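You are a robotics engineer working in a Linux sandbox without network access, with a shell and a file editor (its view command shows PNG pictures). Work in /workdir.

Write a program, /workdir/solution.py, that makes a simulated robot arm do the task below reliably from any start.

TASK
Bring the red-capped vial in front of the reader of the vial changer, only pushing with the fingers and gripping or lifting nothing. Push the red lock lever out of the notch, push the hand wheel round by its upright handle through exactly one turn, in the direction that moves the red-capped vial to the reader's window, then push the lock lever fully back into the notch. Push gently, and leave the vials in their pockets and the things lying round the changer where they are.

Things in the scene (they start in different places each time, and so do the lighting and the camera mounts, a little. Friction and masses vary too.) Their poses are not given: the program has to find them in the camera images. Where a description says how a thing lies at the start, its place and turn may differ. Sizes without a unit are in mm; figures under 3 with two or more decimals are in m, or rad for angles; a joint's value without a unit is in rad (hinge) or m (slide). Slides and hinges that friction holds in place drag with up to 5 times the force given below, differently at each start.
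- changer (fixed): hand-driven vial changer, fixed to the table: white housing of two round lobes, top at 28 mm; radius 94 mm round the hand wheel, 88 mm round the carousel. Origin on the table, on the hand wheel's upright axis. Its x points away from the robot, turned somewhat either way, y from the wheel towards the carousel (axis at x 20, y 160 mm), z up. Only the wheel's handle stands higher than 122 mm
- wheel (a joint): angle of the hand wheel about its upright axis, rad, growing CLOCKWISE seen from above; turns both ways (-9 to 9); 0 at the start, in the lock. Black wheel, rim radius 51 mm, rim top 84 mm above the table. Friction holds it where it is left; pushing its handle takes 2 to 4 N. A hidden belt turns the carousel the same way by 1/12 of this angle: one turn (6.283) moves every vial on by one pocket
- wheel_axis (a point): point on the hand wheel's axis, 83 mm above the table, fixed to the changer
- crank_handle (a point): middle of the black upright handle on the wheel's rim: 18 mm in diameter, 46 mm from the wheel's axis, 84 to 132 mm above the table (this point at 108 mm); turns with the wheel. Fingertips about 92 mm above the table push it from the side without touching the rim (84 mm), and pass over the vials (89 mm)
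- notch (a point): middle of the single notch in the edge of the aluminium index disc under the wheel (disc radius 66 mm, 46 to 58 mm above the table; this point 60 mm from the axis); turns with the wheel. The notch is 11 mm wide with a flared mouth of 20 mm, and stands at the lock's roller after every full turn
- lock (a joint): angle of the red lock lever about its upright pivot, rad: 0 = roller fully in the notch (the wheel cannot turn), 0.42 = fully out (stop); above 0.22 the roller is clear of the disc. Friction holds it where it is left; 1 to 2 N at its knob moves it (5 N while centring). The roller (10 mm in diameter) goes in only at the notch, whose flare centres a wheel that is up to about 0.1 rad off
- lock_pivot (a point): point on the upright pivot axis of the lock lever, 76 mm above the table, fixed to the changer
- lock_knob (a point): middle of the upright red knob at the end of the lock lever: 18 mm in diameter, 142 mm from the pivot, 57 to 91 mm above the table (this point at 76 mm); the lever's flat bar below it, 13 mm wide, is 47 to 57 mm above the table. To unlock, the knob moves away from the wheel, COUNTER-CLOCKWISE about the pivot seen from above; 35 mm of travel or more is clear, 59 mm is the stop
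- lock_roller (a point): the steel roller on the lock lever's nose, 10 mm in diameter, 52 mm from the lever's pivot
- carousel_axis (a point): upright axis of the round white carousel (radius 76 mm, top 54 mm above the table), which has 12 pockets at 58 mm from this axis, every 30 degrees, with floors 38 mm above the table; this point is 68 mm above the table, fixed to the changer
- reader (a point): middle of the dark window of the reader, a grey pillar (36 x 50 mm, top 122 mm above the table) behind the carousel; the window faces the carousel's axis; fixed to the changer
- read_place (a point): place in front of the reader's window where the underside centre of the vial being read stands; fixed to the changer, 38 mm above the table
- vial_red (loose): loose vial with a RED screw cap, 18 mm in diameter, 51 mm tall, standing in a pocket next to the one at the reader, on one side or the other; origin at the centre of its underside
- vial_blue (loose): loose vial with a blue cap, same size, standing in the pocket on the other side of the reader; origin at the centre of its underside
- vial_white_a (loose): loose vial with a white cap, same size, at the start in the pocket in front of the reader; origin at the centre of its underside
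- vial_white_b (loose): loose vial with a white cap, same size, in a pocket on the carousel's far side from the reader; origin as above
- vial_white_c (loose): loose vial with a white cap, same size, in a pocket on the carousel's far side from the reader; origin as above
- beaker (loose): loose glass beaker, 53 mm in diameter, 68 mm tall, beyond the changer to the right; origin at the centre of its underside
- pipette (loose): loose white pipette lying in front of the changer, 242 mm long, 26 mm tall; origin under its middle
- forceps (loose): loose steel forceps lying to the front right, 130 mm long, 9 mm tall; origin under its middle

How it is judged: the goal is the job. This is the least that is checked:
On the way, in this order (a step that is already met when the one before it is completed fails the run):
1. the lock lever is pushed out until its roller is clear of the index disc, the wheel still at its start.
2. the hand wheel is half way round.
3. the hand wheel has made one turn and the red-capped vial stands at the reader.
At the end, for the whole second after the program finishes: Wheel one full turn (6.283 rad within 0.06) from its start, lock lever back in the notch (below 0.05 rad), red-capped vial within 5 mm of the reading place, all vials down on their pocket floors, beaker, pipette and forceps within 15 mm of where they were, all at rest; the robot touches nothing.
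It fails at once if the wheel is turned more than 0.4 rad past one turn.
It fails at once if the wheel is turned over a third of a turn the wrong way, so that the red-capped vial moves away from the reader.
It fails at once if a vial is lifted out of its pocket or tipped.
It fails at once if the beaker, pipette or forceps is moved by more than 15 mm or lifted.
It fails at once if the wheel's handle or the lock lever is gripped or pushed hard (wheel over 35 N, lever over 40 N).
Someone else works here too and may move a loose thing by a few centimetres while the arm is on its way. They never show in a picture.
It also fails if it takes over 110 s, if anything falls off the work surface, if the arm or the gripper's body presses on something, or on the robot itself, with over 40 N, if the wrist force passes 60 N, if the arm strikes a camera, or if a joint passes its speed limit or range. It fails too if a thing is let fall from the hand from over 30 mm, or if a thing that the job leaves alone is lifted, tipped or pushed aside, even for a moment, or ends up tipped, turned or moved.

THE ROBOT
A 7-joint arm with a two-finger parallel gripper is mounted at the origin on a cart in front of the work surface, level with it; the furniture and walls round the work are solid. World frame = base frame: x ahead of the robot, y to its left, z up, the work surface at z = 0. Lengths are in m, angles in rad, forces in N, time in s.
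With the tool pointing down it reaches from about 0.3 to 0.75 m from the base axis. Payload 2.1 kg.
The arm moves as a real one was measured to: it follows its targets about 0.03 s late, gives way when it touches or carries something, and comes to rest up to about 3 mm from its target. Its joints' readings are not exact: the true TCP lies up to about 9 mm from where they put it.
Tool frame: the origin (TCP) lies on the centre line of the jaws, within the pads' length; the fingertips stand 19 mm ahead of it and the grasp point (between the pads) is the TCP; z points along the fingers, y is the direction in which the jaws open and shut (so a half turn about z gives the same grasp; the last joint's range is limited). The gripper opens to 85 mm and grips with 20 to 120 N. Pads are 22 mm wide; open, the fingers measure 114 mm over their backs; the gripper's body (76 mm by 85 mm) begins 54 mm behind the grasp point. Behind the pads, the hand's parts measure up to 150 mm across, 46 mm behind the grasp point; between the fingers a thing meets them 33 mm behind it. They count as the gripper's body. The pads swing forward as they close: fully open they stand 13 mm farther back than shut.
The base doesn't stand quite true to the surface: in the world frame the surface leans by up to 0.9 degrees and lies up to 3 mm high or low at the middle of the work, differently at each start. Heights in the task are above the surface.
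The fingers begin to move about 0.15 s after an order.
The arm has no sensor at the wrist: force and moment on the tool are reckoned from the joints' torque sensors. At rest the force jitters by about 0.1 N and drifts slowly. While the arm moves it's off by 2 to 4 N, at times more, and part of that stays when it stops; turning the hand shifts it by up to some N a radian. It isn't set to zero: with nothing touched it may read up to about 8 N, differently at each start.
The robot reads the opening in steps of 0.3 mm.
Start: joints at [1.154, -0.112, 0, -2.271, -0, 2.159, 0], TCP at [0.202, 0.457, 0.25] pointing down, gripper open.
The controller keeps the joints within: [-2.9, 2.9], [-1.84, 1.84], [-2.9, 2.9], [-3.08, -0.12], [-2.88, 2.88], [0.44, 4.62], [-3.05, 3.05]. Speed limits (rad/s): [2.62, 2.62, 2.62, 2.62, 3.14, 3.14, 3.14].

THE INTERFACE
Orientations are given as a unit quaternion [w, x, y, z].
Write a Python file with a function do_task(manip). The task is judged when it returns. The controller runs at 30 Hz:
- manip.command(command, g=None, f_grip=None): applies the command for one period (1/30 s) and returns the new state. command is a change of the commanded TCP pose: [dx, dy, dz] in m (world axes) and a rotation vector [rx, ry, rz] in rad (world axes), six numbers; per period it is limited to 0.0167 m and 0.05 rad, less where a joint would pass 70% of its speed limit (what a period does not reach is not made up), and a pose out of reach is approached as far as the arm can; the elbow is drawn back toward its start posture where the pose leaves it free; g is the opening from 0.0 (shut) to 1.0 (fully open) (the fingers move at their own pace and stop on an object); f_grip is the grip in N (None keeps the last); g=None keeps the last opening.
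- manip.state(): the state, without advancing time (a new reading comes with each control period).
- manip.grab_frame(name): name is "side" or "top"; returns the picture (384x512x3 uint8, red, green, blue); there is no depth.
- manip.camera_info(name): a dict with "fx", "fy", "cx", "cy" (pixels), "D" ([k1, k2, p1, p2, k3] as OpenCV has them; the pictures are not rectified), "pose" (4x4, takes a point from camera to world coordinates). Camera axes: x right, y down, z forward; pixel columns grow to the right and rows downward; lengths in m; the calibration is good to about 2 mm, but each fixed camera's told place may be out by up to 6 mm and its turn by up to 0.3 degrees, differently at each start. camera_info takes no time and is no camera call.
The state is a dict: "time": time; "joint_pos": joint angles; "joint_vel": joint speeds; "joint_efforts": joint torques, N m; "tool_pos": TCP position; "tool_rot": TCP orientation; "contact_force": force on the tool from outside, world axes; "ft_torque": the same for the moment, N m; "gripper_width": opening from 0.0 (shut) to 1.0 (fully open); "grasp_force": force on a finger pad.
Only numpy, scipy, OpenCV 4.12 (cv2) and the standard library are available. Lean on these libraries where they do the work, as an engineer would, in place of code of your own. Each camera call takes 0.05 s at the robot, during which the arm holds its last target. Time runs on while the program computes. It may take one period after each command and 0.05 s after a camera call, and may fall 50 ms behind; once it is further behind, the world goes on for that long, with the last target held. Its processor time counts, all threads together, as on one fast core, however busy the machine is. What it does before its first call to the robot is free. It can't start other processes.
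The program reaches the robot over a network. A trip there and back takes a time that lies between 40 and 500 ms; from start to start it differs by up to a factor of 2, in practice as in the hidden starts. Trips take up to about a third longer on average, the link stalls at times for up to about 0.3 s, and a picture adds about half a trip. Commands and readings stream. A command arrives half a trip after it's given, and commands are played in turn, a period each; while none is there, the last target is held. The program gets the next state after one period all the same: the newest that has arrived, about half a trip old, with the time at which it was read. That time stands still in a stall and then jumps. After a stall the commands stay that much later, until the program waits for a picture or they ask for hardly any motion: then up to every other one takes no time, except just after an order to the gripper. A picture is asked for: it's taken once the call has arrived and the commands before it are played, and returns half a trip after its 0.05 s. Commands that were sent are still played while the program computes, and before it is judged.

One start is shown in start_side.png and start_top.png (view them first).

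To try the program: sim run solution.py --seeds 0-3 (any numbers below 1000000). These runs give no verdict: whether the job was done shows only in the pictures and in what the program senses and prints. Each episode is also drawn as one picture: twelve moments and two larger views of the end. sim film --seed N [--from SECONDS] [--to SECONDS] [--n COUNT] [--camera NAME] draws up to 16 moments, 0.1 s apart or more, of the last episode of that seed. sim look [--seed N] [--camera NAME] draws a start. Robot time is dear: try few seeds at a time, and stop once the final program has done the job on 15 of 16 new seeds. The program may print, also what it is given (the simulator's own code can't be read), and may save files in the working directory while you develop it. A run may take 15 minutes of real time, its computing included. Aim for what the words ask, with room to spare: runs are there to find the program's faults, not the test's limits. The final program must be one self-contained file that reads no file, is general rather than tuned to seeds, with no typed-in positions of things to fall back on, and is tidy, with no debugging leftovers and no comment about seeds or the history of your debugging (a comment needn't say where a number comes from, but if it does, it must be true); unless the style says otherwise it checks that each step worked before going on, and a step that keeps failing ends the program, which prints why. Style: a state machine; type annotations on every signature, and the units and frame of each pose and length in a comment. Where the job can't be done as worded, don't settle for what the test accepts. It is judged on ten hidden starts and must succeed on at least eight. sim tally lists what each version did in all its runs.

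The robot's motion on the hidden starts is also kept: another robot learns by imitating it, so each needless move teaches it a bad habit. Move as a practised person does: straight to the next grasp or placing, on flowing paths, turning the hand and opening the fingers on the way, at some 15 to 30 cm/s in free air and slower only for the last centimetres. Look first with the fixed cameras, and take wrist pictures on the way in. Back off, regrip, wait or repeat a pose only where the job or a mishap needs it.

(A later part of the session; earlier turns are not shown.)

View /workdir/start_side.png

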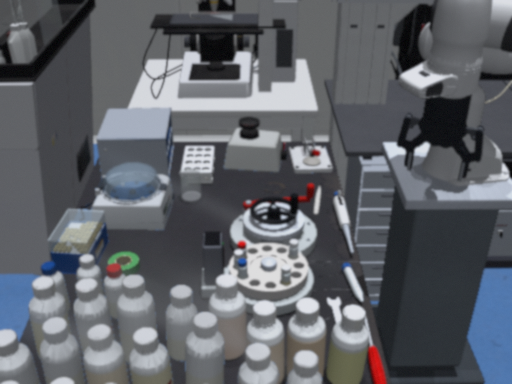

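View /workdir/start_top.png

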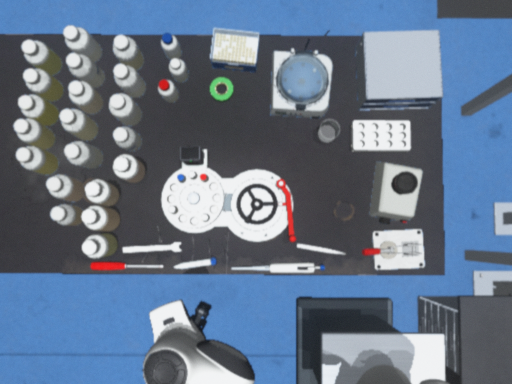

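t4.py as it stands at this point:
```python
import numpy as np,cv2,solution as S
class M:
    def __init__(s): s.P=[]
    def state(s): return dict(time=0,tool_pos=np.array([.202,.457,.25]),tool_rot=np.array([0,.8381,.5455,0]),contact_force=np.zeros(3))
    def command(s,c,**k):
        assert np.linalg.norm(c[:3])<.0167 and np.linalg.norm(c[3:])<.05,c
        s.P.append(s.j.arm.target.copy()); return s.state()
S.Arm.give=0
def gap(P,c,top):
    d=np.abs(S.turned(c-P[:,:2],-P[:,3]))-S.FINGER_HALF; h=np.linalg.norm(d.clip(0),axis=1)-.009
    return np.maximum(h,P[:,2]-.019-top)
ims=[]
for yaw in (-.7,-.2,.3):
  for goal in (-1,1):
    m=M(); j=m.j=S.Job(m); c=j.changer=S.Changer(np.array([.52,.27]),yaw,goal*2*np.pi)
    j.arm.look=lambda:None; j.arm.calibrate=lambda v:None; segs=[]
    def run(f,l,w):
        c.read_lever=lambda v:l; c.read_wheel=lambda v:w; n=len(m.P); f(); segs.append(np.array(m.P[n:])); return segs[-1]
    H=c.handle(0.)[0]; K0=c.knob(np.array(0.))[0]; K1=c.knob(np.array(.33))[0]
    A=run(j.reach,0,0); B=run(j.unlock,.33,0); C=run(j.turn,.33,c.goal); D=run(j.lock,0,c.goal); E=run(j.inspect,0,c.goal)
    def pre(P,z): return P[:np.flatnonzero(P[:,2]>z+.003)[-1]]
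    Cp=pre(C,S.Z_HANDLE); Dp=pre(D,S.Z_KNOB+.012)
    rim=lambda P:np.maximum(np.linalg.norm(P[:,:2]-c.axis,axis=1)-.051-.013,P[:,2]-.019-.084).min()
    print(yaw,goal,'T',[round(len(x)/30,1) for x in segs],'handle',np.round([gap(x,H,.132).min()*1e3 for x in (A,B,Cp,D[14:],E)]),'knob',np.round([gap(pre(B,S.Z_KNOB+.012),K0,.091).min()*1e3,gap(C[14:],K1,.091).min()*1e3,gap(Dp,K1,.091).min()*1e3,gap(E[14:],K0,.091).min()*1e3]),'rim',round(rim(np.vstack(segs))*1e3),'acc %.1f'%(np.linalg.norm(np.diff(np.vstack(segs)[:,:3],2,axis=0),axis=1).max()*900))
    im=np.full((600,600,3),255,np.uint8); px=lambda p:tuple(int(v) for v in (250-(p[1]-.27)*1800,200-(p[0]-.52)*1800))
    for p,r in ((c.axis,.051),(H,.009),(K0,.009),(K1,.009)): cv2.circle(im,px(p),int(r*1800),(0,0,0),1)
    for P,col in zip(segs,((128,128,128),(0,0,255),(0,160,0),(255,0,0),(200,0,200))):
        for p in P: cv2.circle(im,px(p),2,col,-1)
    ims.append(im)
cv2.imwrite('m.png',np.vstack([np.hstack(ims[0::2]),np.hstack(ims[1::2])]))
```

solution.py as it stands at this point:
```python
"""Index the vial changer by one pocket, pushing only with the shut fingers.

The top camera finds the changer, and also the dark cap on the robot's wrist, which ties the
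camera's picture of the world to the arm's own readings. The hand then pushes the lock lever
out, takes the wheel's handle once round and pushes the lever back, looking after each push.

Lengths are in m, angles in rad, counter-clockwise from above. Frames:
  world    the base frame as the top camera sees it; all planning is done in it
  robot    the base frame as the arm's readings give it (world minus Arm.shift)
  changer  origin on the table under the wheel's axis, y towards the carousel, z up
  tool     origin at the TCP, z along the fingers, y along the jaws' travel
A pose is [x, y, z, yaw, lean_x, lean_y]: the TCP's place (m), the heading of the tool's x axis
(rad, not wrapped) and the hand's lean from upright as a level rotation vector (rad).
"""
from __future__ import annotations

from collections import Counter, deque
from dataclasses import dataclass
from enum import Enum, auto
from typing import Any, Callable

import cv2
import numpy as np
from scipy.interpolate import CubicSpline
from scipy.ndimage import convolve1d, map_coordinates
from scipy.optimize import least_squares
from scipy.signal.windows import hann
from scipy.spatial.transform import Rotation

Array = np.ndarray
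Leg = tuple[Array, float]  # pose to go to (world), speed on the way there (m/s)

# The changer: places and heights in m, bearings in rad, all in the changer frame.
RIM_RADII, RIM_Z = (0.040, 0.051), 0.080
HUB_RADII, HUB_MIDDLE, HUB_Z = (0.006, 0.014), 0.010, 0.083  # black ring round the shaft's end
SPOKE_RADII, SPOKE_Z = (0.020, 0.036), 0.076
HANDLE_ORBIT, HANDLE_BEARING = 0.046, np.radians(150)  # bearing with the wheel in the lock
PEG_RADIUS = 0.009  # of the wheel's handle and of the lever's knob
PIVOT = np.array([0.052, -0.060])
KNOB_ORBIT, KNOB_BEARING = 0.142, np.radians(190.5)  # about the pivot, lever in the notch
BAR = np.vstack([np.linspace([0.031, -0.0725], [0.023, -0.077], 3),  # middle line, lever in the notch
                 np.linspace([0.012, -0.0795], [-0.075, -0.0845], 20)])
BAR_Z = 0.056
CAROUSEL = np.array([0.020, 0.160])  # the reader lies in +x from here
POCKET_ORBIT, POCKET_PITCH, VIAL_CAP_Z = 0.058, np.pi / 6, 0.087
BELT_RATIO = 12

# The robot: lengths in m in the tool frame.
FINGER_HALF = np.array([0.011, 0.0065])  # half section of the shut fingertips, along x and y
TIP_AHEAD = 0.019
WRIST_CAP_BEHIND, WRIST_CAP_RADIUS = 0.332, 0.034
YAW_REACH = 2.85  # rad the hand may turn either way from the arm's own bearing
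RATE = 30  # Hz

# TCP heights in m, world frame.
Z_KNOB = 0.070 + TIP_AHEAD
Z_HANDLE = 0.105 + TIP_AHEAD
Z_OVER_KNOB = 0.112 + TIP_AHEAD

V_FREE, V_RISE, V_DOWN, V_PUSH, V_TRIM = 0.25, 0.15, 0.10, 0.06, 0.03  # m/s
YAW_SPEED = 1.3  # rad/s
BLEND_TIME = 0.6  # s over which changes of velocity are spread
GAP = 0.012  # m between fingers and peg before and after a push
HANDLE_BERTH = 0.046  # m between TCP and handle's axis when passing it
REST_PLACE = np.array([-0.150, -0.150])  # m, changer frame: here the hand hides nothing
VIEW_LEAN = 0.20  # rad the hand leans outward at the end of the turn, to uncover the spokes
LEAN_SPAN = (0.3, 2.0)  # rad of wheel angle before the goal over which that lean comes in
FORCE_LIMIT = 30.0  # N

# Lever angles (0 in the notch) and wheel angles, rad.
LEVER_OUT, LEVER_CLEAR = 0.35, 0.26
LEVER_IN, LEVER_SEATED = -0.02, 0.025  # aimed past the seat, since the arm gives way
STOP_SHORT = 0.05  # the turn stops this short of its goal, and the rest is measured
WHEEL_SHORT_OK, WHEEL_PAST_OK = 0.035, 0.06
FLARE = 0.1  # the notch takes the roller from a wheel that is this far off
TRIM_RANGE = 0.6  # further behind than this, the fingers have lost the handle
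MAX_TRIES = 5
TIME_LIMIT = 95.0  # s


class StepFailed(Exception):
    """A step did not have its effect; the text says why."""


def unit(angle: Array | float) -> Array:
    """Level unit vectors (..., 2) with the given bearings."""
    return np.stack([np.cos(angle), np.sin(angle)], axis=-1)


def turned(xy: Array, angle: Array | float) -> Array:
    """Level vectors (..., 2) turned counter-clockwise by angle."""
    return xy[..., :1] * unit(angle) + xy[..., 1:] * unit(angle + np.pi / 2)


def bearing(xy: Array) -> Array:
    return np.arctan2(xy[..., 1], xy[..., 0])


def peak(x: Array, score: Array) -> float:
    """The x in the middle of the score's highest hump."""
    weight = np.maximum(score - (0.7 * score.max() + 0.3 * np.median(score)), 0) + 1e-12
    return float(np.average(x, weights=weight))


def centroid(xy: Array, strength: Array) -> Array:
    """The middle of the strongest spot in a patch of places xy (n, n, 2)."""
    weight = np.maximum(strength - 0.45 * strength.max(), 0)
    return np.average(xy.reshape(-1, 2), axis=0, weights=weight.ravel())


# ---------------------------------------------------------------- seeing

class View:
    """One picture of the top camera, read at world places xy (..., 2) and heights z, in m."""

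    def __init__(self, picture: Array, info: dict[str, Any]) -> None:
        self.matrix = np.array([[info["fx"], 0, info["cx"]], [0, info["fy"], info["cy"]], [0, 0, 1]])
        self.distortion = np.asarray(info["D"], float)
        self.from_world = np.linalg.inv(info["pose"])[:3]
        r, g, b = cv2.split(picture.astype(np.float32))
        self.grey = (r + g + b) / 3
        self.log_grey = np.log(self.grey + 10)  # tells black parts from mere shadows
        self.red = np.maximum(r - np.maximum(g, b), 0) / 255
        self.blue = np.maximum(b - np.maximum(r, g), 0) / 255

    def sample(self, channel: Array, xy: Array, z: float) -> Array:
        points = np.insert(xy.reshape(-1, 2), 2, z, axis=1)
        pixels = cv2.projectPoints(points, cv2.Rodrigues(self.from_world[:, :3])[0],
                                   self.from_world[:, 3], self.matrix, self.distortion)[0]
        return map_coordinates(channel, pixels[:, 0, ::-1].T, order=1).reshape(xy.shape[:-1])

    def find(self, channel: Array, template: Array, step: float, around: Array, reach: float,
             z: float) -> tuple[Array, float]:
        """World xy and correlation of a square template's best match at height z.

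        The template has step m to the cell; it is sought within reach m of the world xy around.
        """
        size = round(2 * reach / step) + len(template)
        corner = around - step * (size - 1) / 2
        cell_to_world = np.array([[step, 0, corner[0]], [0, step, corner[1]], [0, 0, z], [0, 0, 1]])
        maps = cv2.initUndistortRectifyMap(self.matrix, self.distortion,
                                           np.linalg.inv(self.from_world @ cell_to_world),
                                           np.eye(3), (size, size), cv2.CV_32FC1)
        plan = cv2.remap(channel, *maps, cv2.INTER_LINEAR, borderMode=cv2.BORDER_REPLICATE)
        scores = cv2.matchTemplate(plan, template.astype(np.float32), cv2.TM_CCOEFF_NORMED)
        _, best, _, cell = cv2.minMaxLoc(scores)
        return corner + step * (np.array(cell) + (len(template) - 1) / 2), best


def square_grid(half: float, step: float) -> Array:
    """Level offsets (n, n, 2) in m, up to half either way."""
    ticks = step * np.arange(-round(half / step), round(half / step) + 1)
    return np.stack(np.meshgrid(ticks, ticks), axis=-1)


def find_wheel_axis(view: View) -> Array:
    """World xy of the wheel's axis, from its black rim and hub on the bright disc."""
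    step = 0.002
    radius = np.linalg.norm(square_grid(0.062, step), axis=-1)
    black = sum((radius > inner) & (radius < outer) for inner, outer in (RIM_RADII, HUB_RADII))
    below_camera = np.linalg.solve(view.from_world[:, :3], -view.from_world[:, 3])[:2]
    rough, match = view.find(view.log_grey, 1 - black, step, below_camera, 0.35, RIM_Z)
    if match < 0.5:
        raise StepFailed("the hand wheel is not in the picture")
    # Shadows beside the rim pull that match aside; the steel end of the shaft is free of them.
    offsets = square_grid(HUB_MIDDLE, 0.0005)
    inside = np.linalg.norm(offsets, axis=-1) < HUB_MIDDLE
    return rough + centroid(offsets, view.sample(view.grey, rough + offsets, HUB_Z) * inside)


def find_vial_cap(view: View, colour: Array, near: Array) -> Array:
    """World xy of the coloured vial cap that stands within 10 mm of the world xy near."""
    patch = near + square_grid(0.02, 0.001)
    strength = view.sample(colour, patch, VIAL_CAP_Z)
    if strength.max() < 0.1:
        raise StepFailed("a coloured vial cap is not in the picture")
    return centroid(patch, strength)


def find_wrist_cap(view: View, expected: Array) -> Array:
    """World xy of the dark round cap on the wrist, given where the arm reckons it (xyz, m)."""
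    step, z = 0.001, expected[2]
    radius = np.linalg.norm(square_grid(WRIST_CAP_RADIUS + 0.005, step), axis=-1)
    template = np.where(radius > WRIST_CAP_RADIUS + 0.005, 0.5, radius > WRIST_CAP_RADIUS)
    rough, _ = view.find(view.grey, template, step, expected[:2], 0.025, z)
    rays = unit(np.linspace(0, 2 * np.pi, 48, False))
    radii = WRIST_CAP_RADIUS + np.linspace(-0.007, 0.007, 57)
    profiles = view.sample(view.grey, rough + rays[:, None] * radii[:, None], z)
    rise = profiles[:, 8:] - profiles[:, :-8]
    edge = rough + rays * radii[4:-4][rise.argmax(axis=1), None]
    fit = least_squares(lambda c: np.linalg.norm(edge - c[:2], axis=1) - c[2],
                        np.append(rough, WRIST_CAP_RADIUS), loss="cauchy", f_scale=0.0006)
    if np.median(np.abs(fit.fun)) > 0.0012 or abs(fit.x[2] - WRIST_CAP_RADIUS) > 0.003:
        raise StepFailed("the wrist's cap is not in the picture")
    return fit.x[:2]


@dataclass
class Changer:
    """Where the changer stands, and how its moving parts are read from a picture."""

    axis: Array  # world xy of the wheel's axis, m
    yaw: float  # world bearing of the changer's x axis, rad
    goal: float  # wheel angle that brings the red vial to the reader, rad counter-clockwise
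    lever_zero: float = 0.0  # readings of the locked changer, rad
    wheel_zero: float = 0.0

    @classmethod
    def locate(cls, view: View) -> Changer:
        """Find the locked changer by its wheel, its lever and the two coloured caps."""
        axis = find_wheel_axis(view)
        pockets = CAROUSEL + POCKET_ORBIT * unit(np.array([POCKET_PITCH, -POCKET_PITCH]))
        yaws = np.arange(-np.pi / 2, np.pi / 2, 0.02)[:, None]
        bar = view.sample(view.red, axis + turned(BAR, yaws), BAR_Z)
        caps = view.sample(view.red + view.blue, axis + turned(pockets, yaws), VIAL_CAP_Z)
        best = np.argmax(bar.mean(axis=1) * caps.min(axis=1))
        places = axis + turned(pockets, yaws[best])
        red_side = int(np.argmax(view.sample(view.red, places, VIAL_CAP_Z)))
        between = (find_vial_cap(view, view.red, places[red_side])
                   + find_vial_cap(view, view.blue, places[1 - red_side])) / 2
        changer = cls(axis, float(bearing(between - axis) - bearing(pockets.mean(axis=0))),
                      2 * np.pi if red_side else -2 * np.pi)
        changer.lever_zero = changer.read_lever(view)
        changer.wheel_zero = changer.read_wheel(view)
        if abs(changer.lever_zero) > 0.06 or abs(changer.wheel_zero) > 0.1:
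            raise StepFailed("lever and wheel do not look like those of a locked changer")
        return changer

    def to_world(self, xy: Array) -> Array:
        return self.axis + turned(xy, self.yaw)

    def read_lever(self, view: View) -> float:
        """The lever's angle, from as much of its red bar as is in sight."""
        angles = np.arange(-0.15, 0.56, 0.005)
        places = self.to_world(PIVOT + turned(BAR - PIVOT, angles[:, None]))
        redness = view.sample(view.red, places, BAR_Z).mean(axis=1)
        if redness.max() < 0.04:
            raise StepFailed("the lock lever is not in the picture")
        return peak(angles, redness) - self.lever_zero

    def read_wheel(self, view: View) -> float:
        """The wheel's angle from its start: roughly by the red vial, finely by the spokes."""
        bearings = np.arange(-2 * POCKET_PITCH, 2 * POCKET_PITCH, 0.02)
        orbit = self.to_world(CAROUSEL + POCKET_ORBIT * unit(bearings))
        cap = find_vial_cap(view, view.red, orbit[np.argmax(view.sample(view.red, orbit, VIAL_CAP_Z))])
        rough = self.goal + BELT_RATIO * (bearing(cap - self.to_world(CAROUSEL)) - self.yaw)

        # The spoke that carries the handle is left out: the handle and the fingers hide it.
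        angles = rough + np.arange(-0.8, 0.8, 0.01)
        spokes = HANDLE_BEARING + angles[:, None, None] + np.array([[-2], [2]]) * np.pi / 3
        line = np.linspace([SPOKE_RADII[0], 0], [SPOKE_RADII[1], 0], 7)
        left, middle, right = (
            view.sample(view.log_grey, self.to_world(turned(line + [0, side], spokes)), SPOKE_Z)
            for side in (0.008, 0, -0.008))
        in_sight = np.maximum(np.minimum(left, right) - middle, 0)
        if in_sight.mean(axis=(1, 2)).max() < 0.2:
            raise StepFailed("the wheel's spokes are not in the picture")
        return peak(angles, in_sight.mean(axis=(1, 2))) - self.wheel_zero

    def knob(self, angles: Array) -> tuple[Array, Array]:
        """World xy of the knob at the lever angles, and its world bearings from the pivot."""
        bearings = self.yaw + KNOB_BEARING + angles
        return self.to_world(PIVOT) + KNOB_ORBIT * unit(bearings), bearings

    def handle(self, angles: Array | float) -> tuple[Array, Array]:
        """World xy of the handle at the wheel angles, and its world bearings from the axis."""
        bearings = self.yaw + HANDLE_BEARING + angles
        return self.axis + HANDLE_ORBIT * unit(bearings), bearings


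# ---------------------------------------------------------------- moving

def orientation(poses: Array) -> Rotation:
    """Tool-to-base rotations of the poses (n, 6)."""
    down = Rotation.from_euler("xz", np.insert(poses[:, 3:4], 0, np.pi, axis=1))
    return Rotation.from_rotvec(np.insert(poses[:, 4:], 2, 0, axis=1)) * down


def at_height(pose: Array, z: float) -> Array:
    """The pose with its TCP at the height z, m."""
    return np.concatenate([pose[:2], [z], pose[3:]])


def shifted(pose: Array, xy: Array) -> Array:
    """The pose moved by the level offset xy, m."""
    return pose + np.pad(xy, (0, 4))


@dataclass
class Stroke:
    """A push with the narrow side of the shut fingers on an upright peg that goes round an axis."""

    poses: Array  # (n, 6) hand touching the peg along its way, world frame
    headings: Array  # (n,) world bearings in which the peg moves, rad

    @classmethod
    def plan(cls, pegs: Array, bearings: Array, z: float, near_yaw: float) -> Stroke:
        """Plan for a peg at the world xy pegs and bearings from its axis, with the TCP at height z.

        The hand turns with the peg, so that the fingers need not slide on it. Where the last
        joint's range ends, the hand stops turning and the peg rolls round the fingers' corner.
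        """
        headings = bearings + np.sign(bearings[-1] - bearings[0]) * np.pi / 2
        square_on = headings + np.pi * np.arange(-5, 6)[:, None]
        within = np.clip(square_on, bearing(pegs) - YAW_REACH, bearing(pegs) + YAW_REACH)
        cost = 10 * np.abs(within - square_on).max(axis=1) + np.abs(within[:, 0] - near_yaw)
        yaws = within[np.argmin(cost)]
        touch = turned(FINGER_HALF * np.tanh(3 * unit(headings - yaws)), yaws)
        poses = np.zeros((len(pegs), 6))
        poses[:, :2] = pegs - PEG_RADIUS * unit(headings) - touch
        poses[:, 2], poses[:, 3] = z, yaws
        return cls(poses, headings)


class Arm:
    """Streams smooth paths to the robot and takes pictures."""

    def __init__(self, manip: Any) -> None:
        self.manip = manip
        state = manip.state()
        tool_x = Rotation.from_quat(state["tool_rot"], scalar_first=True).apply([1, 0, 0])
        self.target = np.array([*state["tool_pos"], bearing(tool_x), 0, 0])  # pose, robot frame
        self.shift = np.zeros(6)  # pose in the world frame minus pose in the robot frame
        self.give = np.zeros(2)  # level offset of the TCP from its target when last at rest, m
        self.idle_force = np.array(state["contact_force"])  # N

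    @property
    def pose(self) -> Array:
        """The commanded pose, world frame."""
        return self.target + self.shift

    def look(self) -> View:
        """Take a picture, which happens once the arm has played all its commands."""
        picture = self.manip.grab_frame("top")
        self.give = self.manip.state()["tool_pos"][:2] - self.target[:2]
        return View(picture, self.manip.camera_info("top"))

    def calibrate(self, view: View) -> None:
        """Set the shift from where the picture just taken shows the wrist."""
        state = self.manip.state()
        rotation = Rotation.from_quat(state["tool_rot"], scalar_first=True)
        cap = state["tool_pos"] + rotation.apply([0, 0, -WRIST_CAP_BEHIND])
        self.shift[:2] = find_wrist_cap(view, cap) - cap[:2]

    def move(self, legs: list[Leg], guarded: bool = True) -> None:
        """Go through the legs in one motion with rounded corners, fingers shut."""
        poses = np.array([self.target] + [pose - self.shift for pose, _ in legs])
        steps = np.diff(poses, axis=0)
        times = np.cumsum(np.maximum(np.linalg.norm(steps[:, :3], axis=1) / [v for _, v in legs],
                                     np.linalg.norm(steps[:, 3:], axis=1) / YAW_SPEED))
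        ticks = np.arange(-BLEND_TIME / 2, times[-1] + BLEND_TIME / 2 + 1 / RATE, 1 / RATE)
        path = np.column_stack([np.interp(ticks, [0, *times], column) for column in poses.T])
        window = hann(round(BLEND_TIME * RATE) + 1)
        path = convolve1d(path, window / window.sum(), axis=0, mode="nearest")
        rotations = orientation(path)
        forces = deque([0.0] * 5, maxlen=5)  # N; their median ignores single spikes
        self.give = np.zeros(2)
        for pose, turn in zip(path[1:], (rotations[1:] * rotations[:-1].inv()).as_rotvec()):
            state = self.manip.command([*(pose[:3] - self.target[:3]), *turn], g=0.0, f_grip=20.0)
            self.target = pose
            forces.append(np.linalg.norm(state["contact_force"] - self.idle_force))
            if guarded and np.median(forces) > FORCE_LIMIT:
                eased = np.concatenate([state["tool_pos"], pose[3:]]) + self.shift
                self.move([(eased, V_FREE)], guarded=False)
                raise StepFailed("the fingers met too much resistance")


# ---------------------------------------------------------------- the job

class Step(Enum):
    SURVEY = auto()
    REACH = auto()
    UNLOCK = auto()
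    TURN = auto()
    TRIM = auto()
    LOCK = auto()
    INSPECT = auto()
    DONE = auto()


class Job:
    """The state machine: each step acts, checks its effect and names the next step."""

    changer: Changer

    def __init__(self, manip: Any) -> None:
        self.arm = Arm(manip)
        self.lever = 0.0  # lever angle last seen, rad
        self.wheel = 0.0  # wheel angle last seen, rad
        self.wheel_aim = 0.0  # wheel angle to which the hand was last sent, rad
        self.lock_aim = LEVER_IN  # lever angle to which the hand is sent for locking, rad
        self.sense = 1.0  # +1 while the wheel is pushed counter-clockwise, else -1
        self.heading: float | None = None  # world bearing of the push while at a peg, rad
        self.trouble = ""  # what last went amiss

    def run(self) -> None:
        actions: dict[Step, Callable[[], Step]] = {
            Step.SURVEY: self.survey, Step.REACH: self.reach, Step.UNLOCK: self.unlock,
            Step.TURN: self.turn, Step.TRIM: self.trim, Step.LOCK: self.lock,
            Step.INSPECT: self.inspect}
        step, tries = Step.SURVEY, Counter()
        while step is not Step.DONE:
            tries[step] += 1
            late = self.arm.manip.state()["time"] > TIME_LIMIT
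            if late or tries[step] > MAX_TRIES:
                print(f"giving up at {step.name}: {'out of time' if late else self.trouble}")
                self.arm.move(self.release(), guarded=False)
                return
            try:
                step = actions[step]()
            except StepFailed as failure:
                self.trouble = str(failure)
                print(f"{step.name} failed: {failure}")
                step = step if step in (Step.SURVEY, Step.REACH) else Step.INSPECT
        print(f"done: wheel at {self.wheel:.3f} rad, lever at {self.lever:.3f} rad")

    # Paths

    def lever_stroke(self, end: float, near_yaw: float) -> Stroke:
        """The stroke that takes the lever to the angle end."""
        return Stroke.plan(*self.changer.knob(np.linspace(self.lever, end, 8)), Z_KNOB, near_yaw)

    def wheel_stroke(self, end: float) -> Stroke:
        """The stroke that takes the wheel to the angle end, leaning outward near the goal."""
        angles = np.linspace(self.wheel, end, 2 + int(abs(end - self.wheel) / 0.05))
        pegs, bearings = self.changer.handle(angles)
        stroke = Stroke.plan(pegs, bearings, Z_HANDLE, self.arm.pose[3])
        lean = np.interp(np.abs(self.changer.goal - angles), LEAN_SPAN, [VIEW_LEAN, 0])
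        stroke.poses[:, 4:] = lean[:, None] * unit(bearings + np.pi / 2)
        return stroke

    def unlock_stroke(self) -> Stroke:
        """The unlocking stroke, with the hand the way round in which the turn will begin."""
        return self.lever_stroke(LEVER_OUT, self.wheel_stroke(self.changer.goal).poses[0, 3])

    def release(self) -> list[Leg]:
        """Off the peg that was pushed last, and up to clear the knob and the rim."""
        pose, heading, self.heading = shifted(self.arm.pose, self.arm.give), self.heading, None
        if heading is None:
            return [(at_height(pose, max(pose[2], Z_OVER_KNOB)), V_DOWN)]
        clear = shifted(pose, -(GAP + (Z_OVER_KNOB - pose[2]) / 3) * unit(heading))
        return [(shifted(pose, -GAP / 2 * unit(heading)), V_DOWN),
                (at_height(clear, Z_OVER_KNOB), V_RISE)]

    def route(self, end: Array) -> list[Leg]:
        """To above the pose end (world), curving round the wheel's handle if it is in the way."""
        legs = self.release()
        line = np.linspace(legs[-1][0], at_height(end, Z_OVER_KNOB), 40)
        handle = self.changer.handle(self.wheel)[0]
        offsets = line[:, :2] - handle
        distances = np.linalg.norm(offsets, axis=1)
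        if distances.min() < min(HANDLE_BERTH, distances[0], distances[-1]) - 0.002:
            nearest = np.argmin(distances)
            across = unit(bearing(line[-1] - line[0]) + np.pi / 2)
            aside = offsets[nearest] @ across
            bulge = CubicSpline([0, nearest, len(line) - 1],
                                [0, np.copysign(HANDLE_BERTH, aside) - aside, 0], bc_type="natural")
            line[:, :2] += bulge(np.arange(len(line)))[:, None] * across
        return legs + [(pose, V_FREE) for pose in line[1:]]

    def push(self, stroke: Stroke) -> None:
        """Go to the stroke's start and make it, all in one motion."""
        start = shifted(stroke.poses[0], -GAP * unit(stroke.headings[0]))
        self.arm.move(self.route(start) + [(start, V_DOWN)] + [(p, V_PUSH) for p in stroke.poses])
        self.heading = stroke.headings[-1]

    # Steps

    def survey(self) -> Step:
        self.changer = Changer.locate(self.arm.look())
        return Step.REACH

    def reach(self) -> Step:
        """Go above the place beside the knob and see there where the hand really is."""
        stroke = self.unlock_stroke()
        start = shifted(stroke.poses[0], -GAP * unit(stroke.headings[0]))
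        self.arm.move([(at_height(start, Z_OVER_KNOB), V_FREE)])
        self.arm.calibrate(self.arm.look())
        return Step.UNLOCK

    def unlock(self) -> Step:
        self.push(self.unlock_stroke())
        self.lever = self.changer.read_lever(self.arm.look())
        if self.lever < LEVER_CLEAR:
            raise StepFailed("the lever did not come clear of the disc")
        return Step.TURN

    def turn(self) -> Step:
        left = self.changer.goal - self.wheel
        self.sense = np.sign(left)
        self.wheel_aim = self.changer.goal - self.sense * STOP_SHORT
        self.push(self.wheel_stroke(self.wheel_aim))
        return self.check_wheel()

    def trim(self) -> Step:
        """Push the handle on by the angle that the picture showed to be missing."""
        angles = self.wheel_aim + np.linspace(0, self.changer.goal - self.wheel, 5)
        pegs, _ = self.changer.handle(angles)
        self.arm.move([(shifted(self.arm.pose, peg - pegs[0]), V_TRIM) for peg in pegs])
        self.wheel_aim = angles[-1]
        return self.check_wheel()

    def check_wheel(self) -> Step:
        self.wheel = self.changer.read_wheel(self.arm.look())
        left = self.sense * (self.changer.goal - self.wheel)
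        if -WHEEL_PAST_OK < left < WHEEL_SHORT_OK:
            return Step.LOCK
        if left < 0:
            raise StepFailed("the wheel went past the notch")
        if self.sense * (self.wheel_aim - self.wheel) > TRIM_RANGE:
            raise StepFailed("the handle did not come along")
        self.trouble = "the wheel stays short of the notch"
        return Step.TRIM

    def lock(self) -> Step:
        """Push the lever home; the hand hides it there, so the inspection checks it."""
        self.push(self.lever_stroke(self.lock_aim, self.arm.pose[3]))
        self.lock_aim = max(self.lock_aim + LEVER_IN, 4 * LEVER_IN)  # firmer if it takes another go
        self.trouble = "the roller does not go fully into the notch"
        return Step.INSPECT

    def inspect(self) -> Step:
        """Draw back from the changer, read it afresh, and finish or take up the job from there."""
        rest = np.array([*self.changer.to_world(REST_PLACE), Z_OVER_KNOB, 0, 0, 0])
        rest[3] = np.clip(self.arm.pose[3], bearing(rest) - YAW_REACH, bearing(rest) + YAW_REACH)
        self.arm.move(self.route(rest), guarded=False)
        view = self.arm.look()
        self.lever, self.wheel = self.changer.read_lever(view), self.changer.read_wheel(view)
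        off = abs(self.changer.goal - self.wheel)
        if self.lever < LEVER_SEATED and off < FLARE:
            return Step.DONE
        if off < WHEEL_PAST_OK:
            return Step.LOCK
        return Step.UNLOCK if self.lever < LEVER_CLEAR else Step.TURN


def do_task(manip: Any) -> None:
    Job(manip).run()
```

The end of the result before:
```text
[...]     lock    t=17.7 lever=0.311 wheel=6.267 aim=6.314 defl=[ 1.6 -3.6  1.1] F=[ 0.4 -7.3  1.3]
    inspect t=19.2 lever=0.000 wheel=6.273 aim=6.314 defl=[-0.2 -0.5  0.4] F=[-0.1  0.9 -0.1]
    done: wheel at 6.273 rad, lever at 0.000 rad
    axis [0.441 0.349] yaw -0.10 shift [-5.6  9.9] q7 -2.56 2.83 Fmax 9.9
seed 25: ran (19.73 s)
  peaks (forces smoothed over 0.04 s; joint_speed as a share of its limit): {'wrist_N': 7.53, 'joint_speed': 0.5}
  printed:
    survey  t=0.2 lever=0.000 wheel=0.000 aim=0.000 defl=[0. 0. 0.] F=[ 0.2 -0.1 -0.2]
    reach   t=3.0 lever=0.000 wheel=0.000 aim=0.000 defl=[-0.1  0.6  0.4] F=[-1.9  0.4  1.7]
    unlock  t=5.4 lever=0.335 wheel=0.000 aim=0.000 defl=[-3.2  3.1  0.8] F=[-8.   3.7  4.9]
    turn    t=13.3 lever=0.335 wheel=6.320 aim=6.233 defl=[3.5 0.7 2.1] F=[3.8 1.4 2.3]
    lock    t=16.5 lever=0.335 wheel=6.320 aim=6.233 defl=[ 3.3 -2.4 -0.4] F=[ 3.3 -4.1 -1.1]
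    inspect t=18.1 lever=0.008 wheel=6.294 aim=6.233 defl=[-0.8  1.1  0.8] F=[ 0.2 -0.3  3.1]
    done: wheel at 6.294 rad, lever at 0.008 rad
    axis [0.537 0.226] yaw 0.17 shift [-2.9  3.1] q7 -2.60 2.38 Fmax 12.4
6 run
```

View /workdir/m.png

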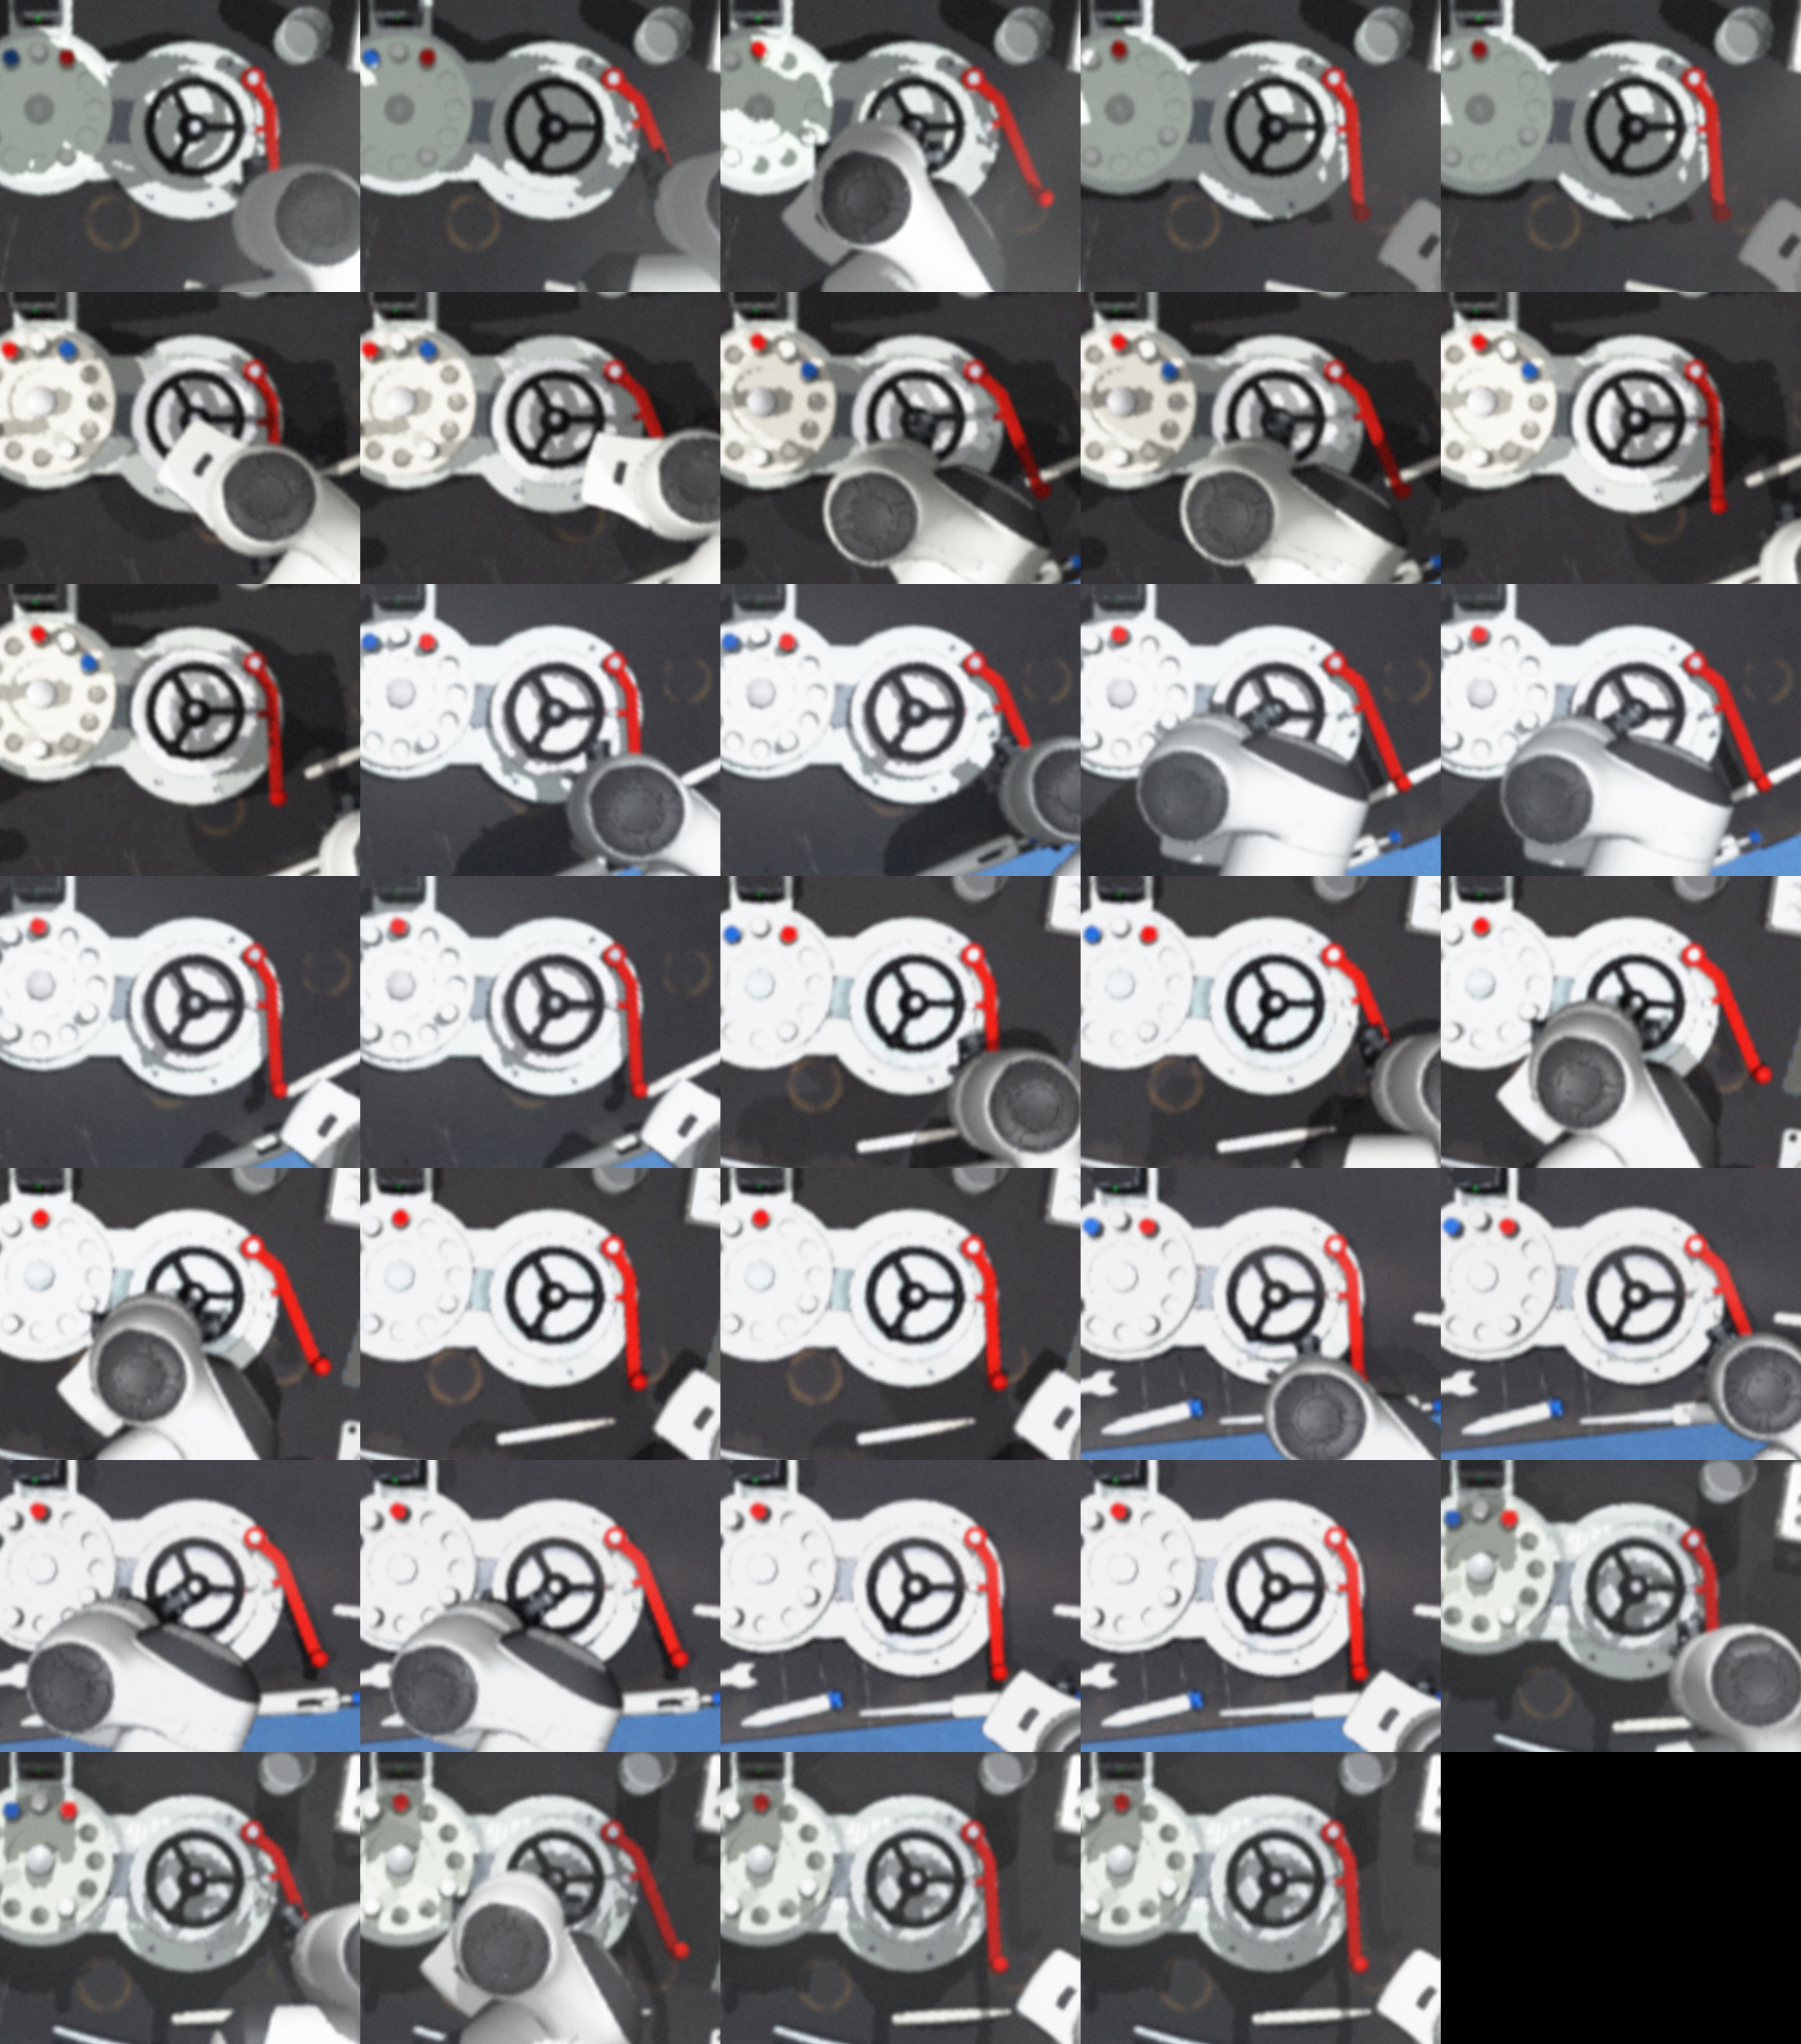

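```bash
cd /workdir; python3 - <<'E'
s=open('solution.py').read()
def R(a,b):
    global s
    assert a in s,a
    s=s.replace(a,b)
R("RATE = 30","LEAN_TO_WRIST = 1.2  # rad that the last joint takes up for each rad of sideways lean\nRATE = 30")
R("YAW_SPEED = 1.3","YAW_SPEED = 1.4")
R("VIEW_LEAN = 0.20  # rad the hand leans outward at the end of the turn, to uncover the spokes","VIEW_LEAN = 0.13  # rad the hand leans out from the camera's line of sight, to uncover the spokes")
R('''        r, g, b = cv2.split''','''        self.eye = np.asarray(info["pose"])[:3, 3]  # world xyz of the camera, m
        r, g, b = cv2.split''')
R('''    below_camera = np.linalg.solve(view.from_world[:, :3], -view.from_world[:, 3])[:2]
''','')
R("step, below_camera,","step, view.eye[:2],")
R('''    return rough + centroid(offsets, view.sample(view.grey, rough + offsets, HUB_Z) * inside)
''','''    for _ in range(3):
        axis = axis + centroid(offsets, view.sample(view.grey, axis + offsets, HUB_Z) * inside)
    return axis
''')
R("rough, match = view.find","axis, match = view.find")
R("0.014), 0.010, 0.083","0.014), 0.008, 0.083")
R("strength.max() < 0.1:","strength.max() < 0.06:")
R('''    lever_zero: float = 0.0''','''    view_lean: float  # outward lean of a hand at the handle that leaves the spokes in sight, rad
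    lever_zero: float = 0.0''')
R('''        changer = cls(axis, float(bearing(between - axis) - bearing(pockets.mean(axis=0))),
                      2 * np.pi if red_side else -2 * np.pi)
''','''        yaw = float(bearing(between - axis) - bearing(pockets.mean(axis=0)))
        sight_lean = (view.eye[:2] - axis) @ unit(yaw + HANDLE_BEARING) / (view.eye[2] - RIM_Z)
        changer = cls(axis, yaw, 2 * np.pi if red_side else -2 * np.pi, VIEW_LEAN + sight_lean)
''')
R('''z: float, near_yaw: float) -> Stroke:
        """Plan for a peg at the world xy pegs and bearings from its axis, with the TCP at height z.

        The hand turns with the peg, so that the fingers need not slide on it. Where the last
        joint's range ends, the hand stops turning and the peg rolls round the fingers' corner.
        """''','''z: float, near_yaw: float,
             outward_lean: Array | float = 0.0) -> Stroke:
        """Plan for a peg at the world xy pegs (m) and world bearings from its axis, TCP at z (m).

        The hand turns with the peg, so that the fingers need not slide on it. Where the last
        joint's range ends, the hand stops turning and the peg rolls round the fingers' corner.
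        Of the two ways round that the hand may be, the one that needs less of that is taken,
        else the one nearer to near_yaw.
        """''')
R('''        within = np.clip(square_on, bearing(pegs) - YAW_REACH, bearing(pegs) + YAW_REACH)
''','''        leans = np.reshape(outward_lean, (-1, 1)) * unit(bearings + np.pi / 2)
        middle = bearing(pegs) - LEAN_TO_WRIST * np.sum(leans * unit(bearing(pegs)), axis=1)
        within = np.clip(square_on, middle - YAW_REACH, middle + YAW_REACH)
''')
R('''        poses = np.zeros((len(pegs), 6))
        poses[:, :2] = pegs - PEG_RADIUS * unit(headings) - touch
        poses[:, 2], poses[:, 3] = z, yaws
        return cls(poses, headings)
''','''        places = pegs - PEG_RADIUS * unit(headings) - touch
        return cls(np.column_stack([places, np.full(len(pegs), z), yaws, leans]), headings)

    @property
    def entry(self) -> Array:
        """The pose (world) from which the stroke is begun, a gap short of the peg."""
        return shifted(self.poses[0], -GAP * unit(self.headings[0]))
''')
R('''        pegs, bearings = self.changer.handle(angles)
        stroke = Stroke.plan(pegs, bearings, Z_HANDLE, self.arm.pose[3])
        lean = np.interp(np.abs(self.changer.goal - angles), LEAN_SPAN, [VIEW_LEAN, 0])
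        stroke.poses[:, 4:] = lean[:, None] * unit(bearings + np.pi / 2)
        return stroke
''','''        lean = np.interp(np.abs(self.changer.goal - angles), LEAN_SPAN, [self.changer.view_lean, 0])
        return Stroke.plan(*self.changer.handle(angles), Z_HANDLE, self.arm.pose[3], lean)
''')
R('''        start = shifted(stroke.poses[0], -GAP * unit(stroke.headings[0]))
        self.arm.move(self.route(start) + [(start, V_DOWN)] + [(p, V_PUSH) for p in stroke.poses])
''','''        self.arm.move(self.route(stroke.entry) + [(stroke.entry, V_DOWN)]
                      + [(pose, V_PUSH) for pose in stroke.poses])
''')
R('''        stroke = self.unlock_stroke()
        start = shifted(stroke.poses[0], -GAP * unit(stroke.headings[0]))
        self.arm.move([(at_height(start, Z_OVER_KNOB), V_FREE)])
''','''        self.arm.move([(at_height(self.unlock_stroke().entry, Z_OVER_KNOB), V_FREE)])
''')
R('''    def unlock(self) -> Step:
''','''    def unlock(self) -> Step:
        """Push the lever out; how far it went also shows where the fingertips really are."""
''')
R('''clear of the disc")
''','''clear of the disc")
        along = unit(self.heading)
        ahead = (self.lever - LEVER_OUT) * KNOB_ORBIT - self.arm.give @ along  # m
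        self.arm.shift[:2] += np.clip(ahead, -GAP / 2, GAP / 2) * along
''')
R('''    def turn(self) -> Step:
        left = self.changer.goal - self.wheel
        self.sense = np.sign(left)
''','''    def turn(self) -> Step:
        """Push the handle round to just short of the goal."""
        self.sense = np.sign(self.changer.goal - self.wheel)
''')
R("WHEEL_PAST_OK = 0.035","WHEEL_PAST_OK = 0.04")
open('solution.py','w').write(s)
E
sed -i 's/goal\*2\*np.pi)/goal*2*np.pi,.22)/' t4.py; python3 t4.py;  python3 t1.py | cut -c1-70 | head -22; python3 -c "
import pickle,numpy as np,solution as S
for k in range(8):
  log,pics,info,ch,sh=pickle.load(open(f'data/r00{k}.pkl','rb')); c=S.Changer.locate(S.View(pics[0][0],info)); print(((c.axis-ch['axis'])*1e3).round(1),np.round([c.yaw,c.view_lean,c.lever_zero,c.wheel_zero],3))
"
# fault injection: first turn overshoots, first lock falls short
cat solution.py wrap.txt > dbg.py
sed -e 's/self.wheel_aim = self.changer.goal - self.sense \* STOP_SHORT/self.wheel_aim = self.changer.goal - self.sense * (STOP_SHORT if self.wheel else -0.2)/' -e 's/self.lock_aim = LEVER_IN /self.lock_aim = 0.07 /' -e 's/max(self.lock_aim + LEVER_IN, 4 \* LEVER_IN)/-0.04/' dbg.py > inj.py
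sim run inj.py --seeds 23,25 | grep -v drawn
```

```text
-0.7 -1 T [1.8, 2.1, 7.9, 2.8, 1.3] handle [ 73.  73.  15.  30. 114.] knob [12. 10. 12. 12.] rim 21 acc 0.9
-0.7 1 T [2.9, 2.1, 7.3, 3.7, 1.3] handle [ 73.  73.   8.  10. 114.] knob [12. 10. 14. 12.] rim 21 acc 1.0
-0.2 -1 T [1.9, 2.1, 7.6, 2.8, 1.3] handle [ 73.  73.  17.  30. 114.] knob [12. 10. 12. 12.] rim 21 acc 0.9
-0.2 1 T [2.6, 2.1, 7.3, 3.5, 1.3] handle [ 73.  73.   5.  11. 114.] knob [12. 10. 14. 12.] rim 21 acc 1.0
0.3 -1 T [2.1, 2.1, 7.1, 2.9, 1.3] handle [ 63.  73.  19.  27. 114.] knob [12. 10. 12. 12.] rim 21 acc 0.9
0.3 1 T [2.2, 2.1, 7.3, 3.2, 1.3] handle [ 65.  73.   5.  12. 114.] knob [12. 10. 14. 12.] rim 21 acc 1.0
0 [0.523  0.2516] yaw 0.024 goal -6.3 lz -0.000 wz -0.026 match 0.77 t
1 [0.5429 0.2478] yaw 0.251 goal 6.3 lz -0.006 wz 0.000 match 0.75 t 0
2 [0.5019 0.2675] yaw 0.147 goal -6.3 lz 0.005 wz 0.000 match 0.77 t 0
3 [0.4898 0.2884] yaw -0.372 goal 6.3 lz 0.010 wz -0.006 match 0.80 t 
4 [0.5588 0.2317] yaw -0.003 goal 6.3 lz -0.006 wz -0.037 match 0.75 t
5 [0.5399 0.2718] yaw -0.091 goal -6.3 lz -0.005 wz 0.007 match 0.79 t
look2 [0.469  0.3526] yaw -0.363 goal -6.3 lz -0.000 wz 0.018 match 0.
look3 [0.4581 0.235 ] yaw 0.033 goal -6.3 lz 0.014 wz 0.006 match 0.76
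look4 [0.485  0.2916] yaw -0.672 goal -6.3 lz 0.002 wz 0.001 match 0.7
look5 [0.5781 0.3049] yaw 0.218 goal 6.3 lz 0.026 wz -0.002 match 0.77
look6 [0.5005 0.1909] yaw -0.121 goal 6.3 lz 0.017 wz 0.030 match 0.77
look7 [0.5587 0.3044] yaw 0.025 goal -6.3 lz 0.025 wz -0.008 match 0.7
look8 [0.5356 0.2904] yaw 0.203 goal 6.3 lz 0.002 wz -0.009 match 0.78
look9 [0.535  0.2956] yaw 0.029 goal -6.3 lz 0.023 wz -0.016 match 0.7
look10 [0.5278 0.2467] yaw -0.210 goal -6.3 lz 0.001 wz -0.014 match 0
look11 [0.5063 0.3555] yaw -0.241 goal -6.3 lz 0.007 wz -0.004 match 0
look12 [0.5335 0.247 ] yaw 0.169 goal 6.3 lz 0.001 wz 0.021 match 0.70
look13 [0.4635 0.2604] yaw -0.406 goal 6.3 lz 0.000 wz -0.009 match 0.
look14 [0.4974 0.2066] yaw 0.124 goal 6.3 lz -0.009 wz -0.002 match 0.
look15 [0.5275 0.3037] yaw -0.402 goal -6.3 lz 0.002 wz 0.008 match 0.
look16 [0.4593 0.3301] yaw -0.122 goal 6.3 lz 0.022 wz -0.002 match 0.
look17 [0.545  0.2356] yaw 0.123 goal 6.3 lz -0.012 wz 0.012 match 0.6
[0. 0.] [ 0.024  0.225 -0.    -0.026]
[0. 0.] [ 0.251  0.224 -0.006  0.   ]
[-0.  0.] [0.174 0.24  0.016 0.014]
[-0.  0.] [-0.359  0.219  0.016  0.003]
[0. 0.] [-0.362  0.195  0.015 -0.012]
[ 0. -0.] [ 0.156  0.22  -0.002 -0.005]
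[-0.  0.] [-0.098  0.135  0.005 -0.003]
[-0. -0.] [ 0.166  0.244 -0.001  0.008]
seed 23: ran (28.51 s)
  peaks (forces smoothed over 0.04 s; joint_speed as a share of its limit): {'wrist_N': 8.06, 'joint_speed': 0.55}
  printed:
    survey  t=0.2 lever=0.000 wheel=0.000 aim=0.000 defl=[0. 0. 0.] F=[ 0.2 -0.  -0.2]
    reach   t=2.3 lever=0.000 wheel=0.000 aim=0.000 defl=[-0.4  0.1  0.1] F=[-1.4  0.5  0.2]
    unlock  t=4.7 lever=0.323 wheel=0.000 aim=0.000 defl=[-0.5  3.6 -0.3] F=[-1.5  8.1 -1.6]
    turn    t=13.0 lever=0.323 wheel=-6.459 aim=-6.483 defl=[-0.2 -0.   0.3] F=[-7.  -1.8 -0.2]
    TURN failed: the wheel went past the notch
    inspect t=14.8 lever=0.314 wheel=-6.456 aim=-6.483 defl=[-0.3  0.7  1.1] F=[-4.8  0.  -0.7]
    turn    t=17.9 lever=0.314 wheel=-6.348 aim=-6.333 defl=[ 1.   1.5 -0.3] F=[1.8 0.5 0.4]
    trim    t=18.9 lever=0.314 wheel=-6.305 aim=-6.268 defl=[ 1.2  2.3 -0.3] F=[ 2.5  2.3 -1.3]
    lock    t=21.9 lever=0.314 wheel=-6.305 aim=-6.268 defl=[-0.4 -2.8  0.3] F=[ 0.3 -3.6 -0.2]
    inspect t=23.5 lever=0.088 wheel=-6.299 aim=-6.268 defl=[-0.2 -0.4  0.7] F=[ 0.1  2.6 -0.7]
    lock    t=25.3 lever=0.088 wheel=-6.299 aim=-6.268 defl=[-0.8 -4.5  0.3] F=[-1.8 -6.5  2.2]
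    inspect t=26.9 lever=0.000 wheel=-6.298 aim=-6.268 defl=[-0.5 -0.3  0.7] F=[-0.1  2.5 -1.2]
    done: wheel at -6.298 rad, lever at 0.000 rad
    axis [0.52  0.286] yaw -0.36 shift [-0.8  1.2] q7 -2.84 2.81 Fmax 13.0
seed 25: ran (28.63 s)
  peaks (forces smoothed over 0.04 s; joint_speed as a share of its limit): {'wrist_N': 12.24, 'joint_speed': 0.71}
  printed:
    survey  t=0.2 lever=0.000 wheel=0.000 aim=0.000 defl=[0. 0. 0.] F=[ 0.2 -0.1 -0.2]
    reach   t=2.9 lever=0.000 wheel=0.000 aim=0.000 defl=[-0.1  0.7  0.4] F=[-2.2  0.2  1.2]
    unlock  t=5.3 lever=0.334 wheel=0.000 aim=0.000 defl=[-3.2  3.1  0.6] F=[-7.5  4.9  4.1]
    turn    t=13.4 lever=0.334 wheel=6.565 aim=6.483 defl=[1.5 1.6 0.5] F=[0.9 1.2 1.5]
    TURN failed: the wheel went past the notch
    inspect t=15.6 lever=0.314 wheel=6.567 aim=6.483 defl=[0.4 0.4 0.3] F=[-1.3  1.7  2. ]
    turn    t=18.1 lever=0.314 wheel=6.374 aim=6.333 defl=[-0.7 -0.3 -0. ] F=[-1.4 -2.4  2.5]
    trim    t=19.2 lever=0.314 wheel=6.307 aim=6.242 defl=[-1.7 -1.1  0. ] F=[-3.2 -2.4  2.9]
    lock    t=21.9 lever=0.314 wheel=6.307 aim=6.242 defl=[ 3.4 -0.6 -0. ] F=[ 3.6 -5.2  0.1]
    inspect t=23.5 lever=0.069 wheel=6.300 aim=6.242 defl=[-1.2  3.5  0.8] F=[-0.1  0.6  3.4]
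    lock    t=25.3 lever=0.069 wheel=6.300 aim=6.242 defl=[ 3.4 -5.5  0.2] F=[  3.7 -12.8   2. ]
    inspect t=26.9 lever=-0.001 wheel=6.294 aim=6.242 defl=[-1.2  3.5  0.7] F=[-0.1  0.9  1.2]
    done: wheel at 6.294 rad, lever at -0.001 rad
    axis [0.537 0.226] yaw 0.17 shift [-1.5  1.4] q7 -2.83 2.39 Fmax 21.6
2 run
```

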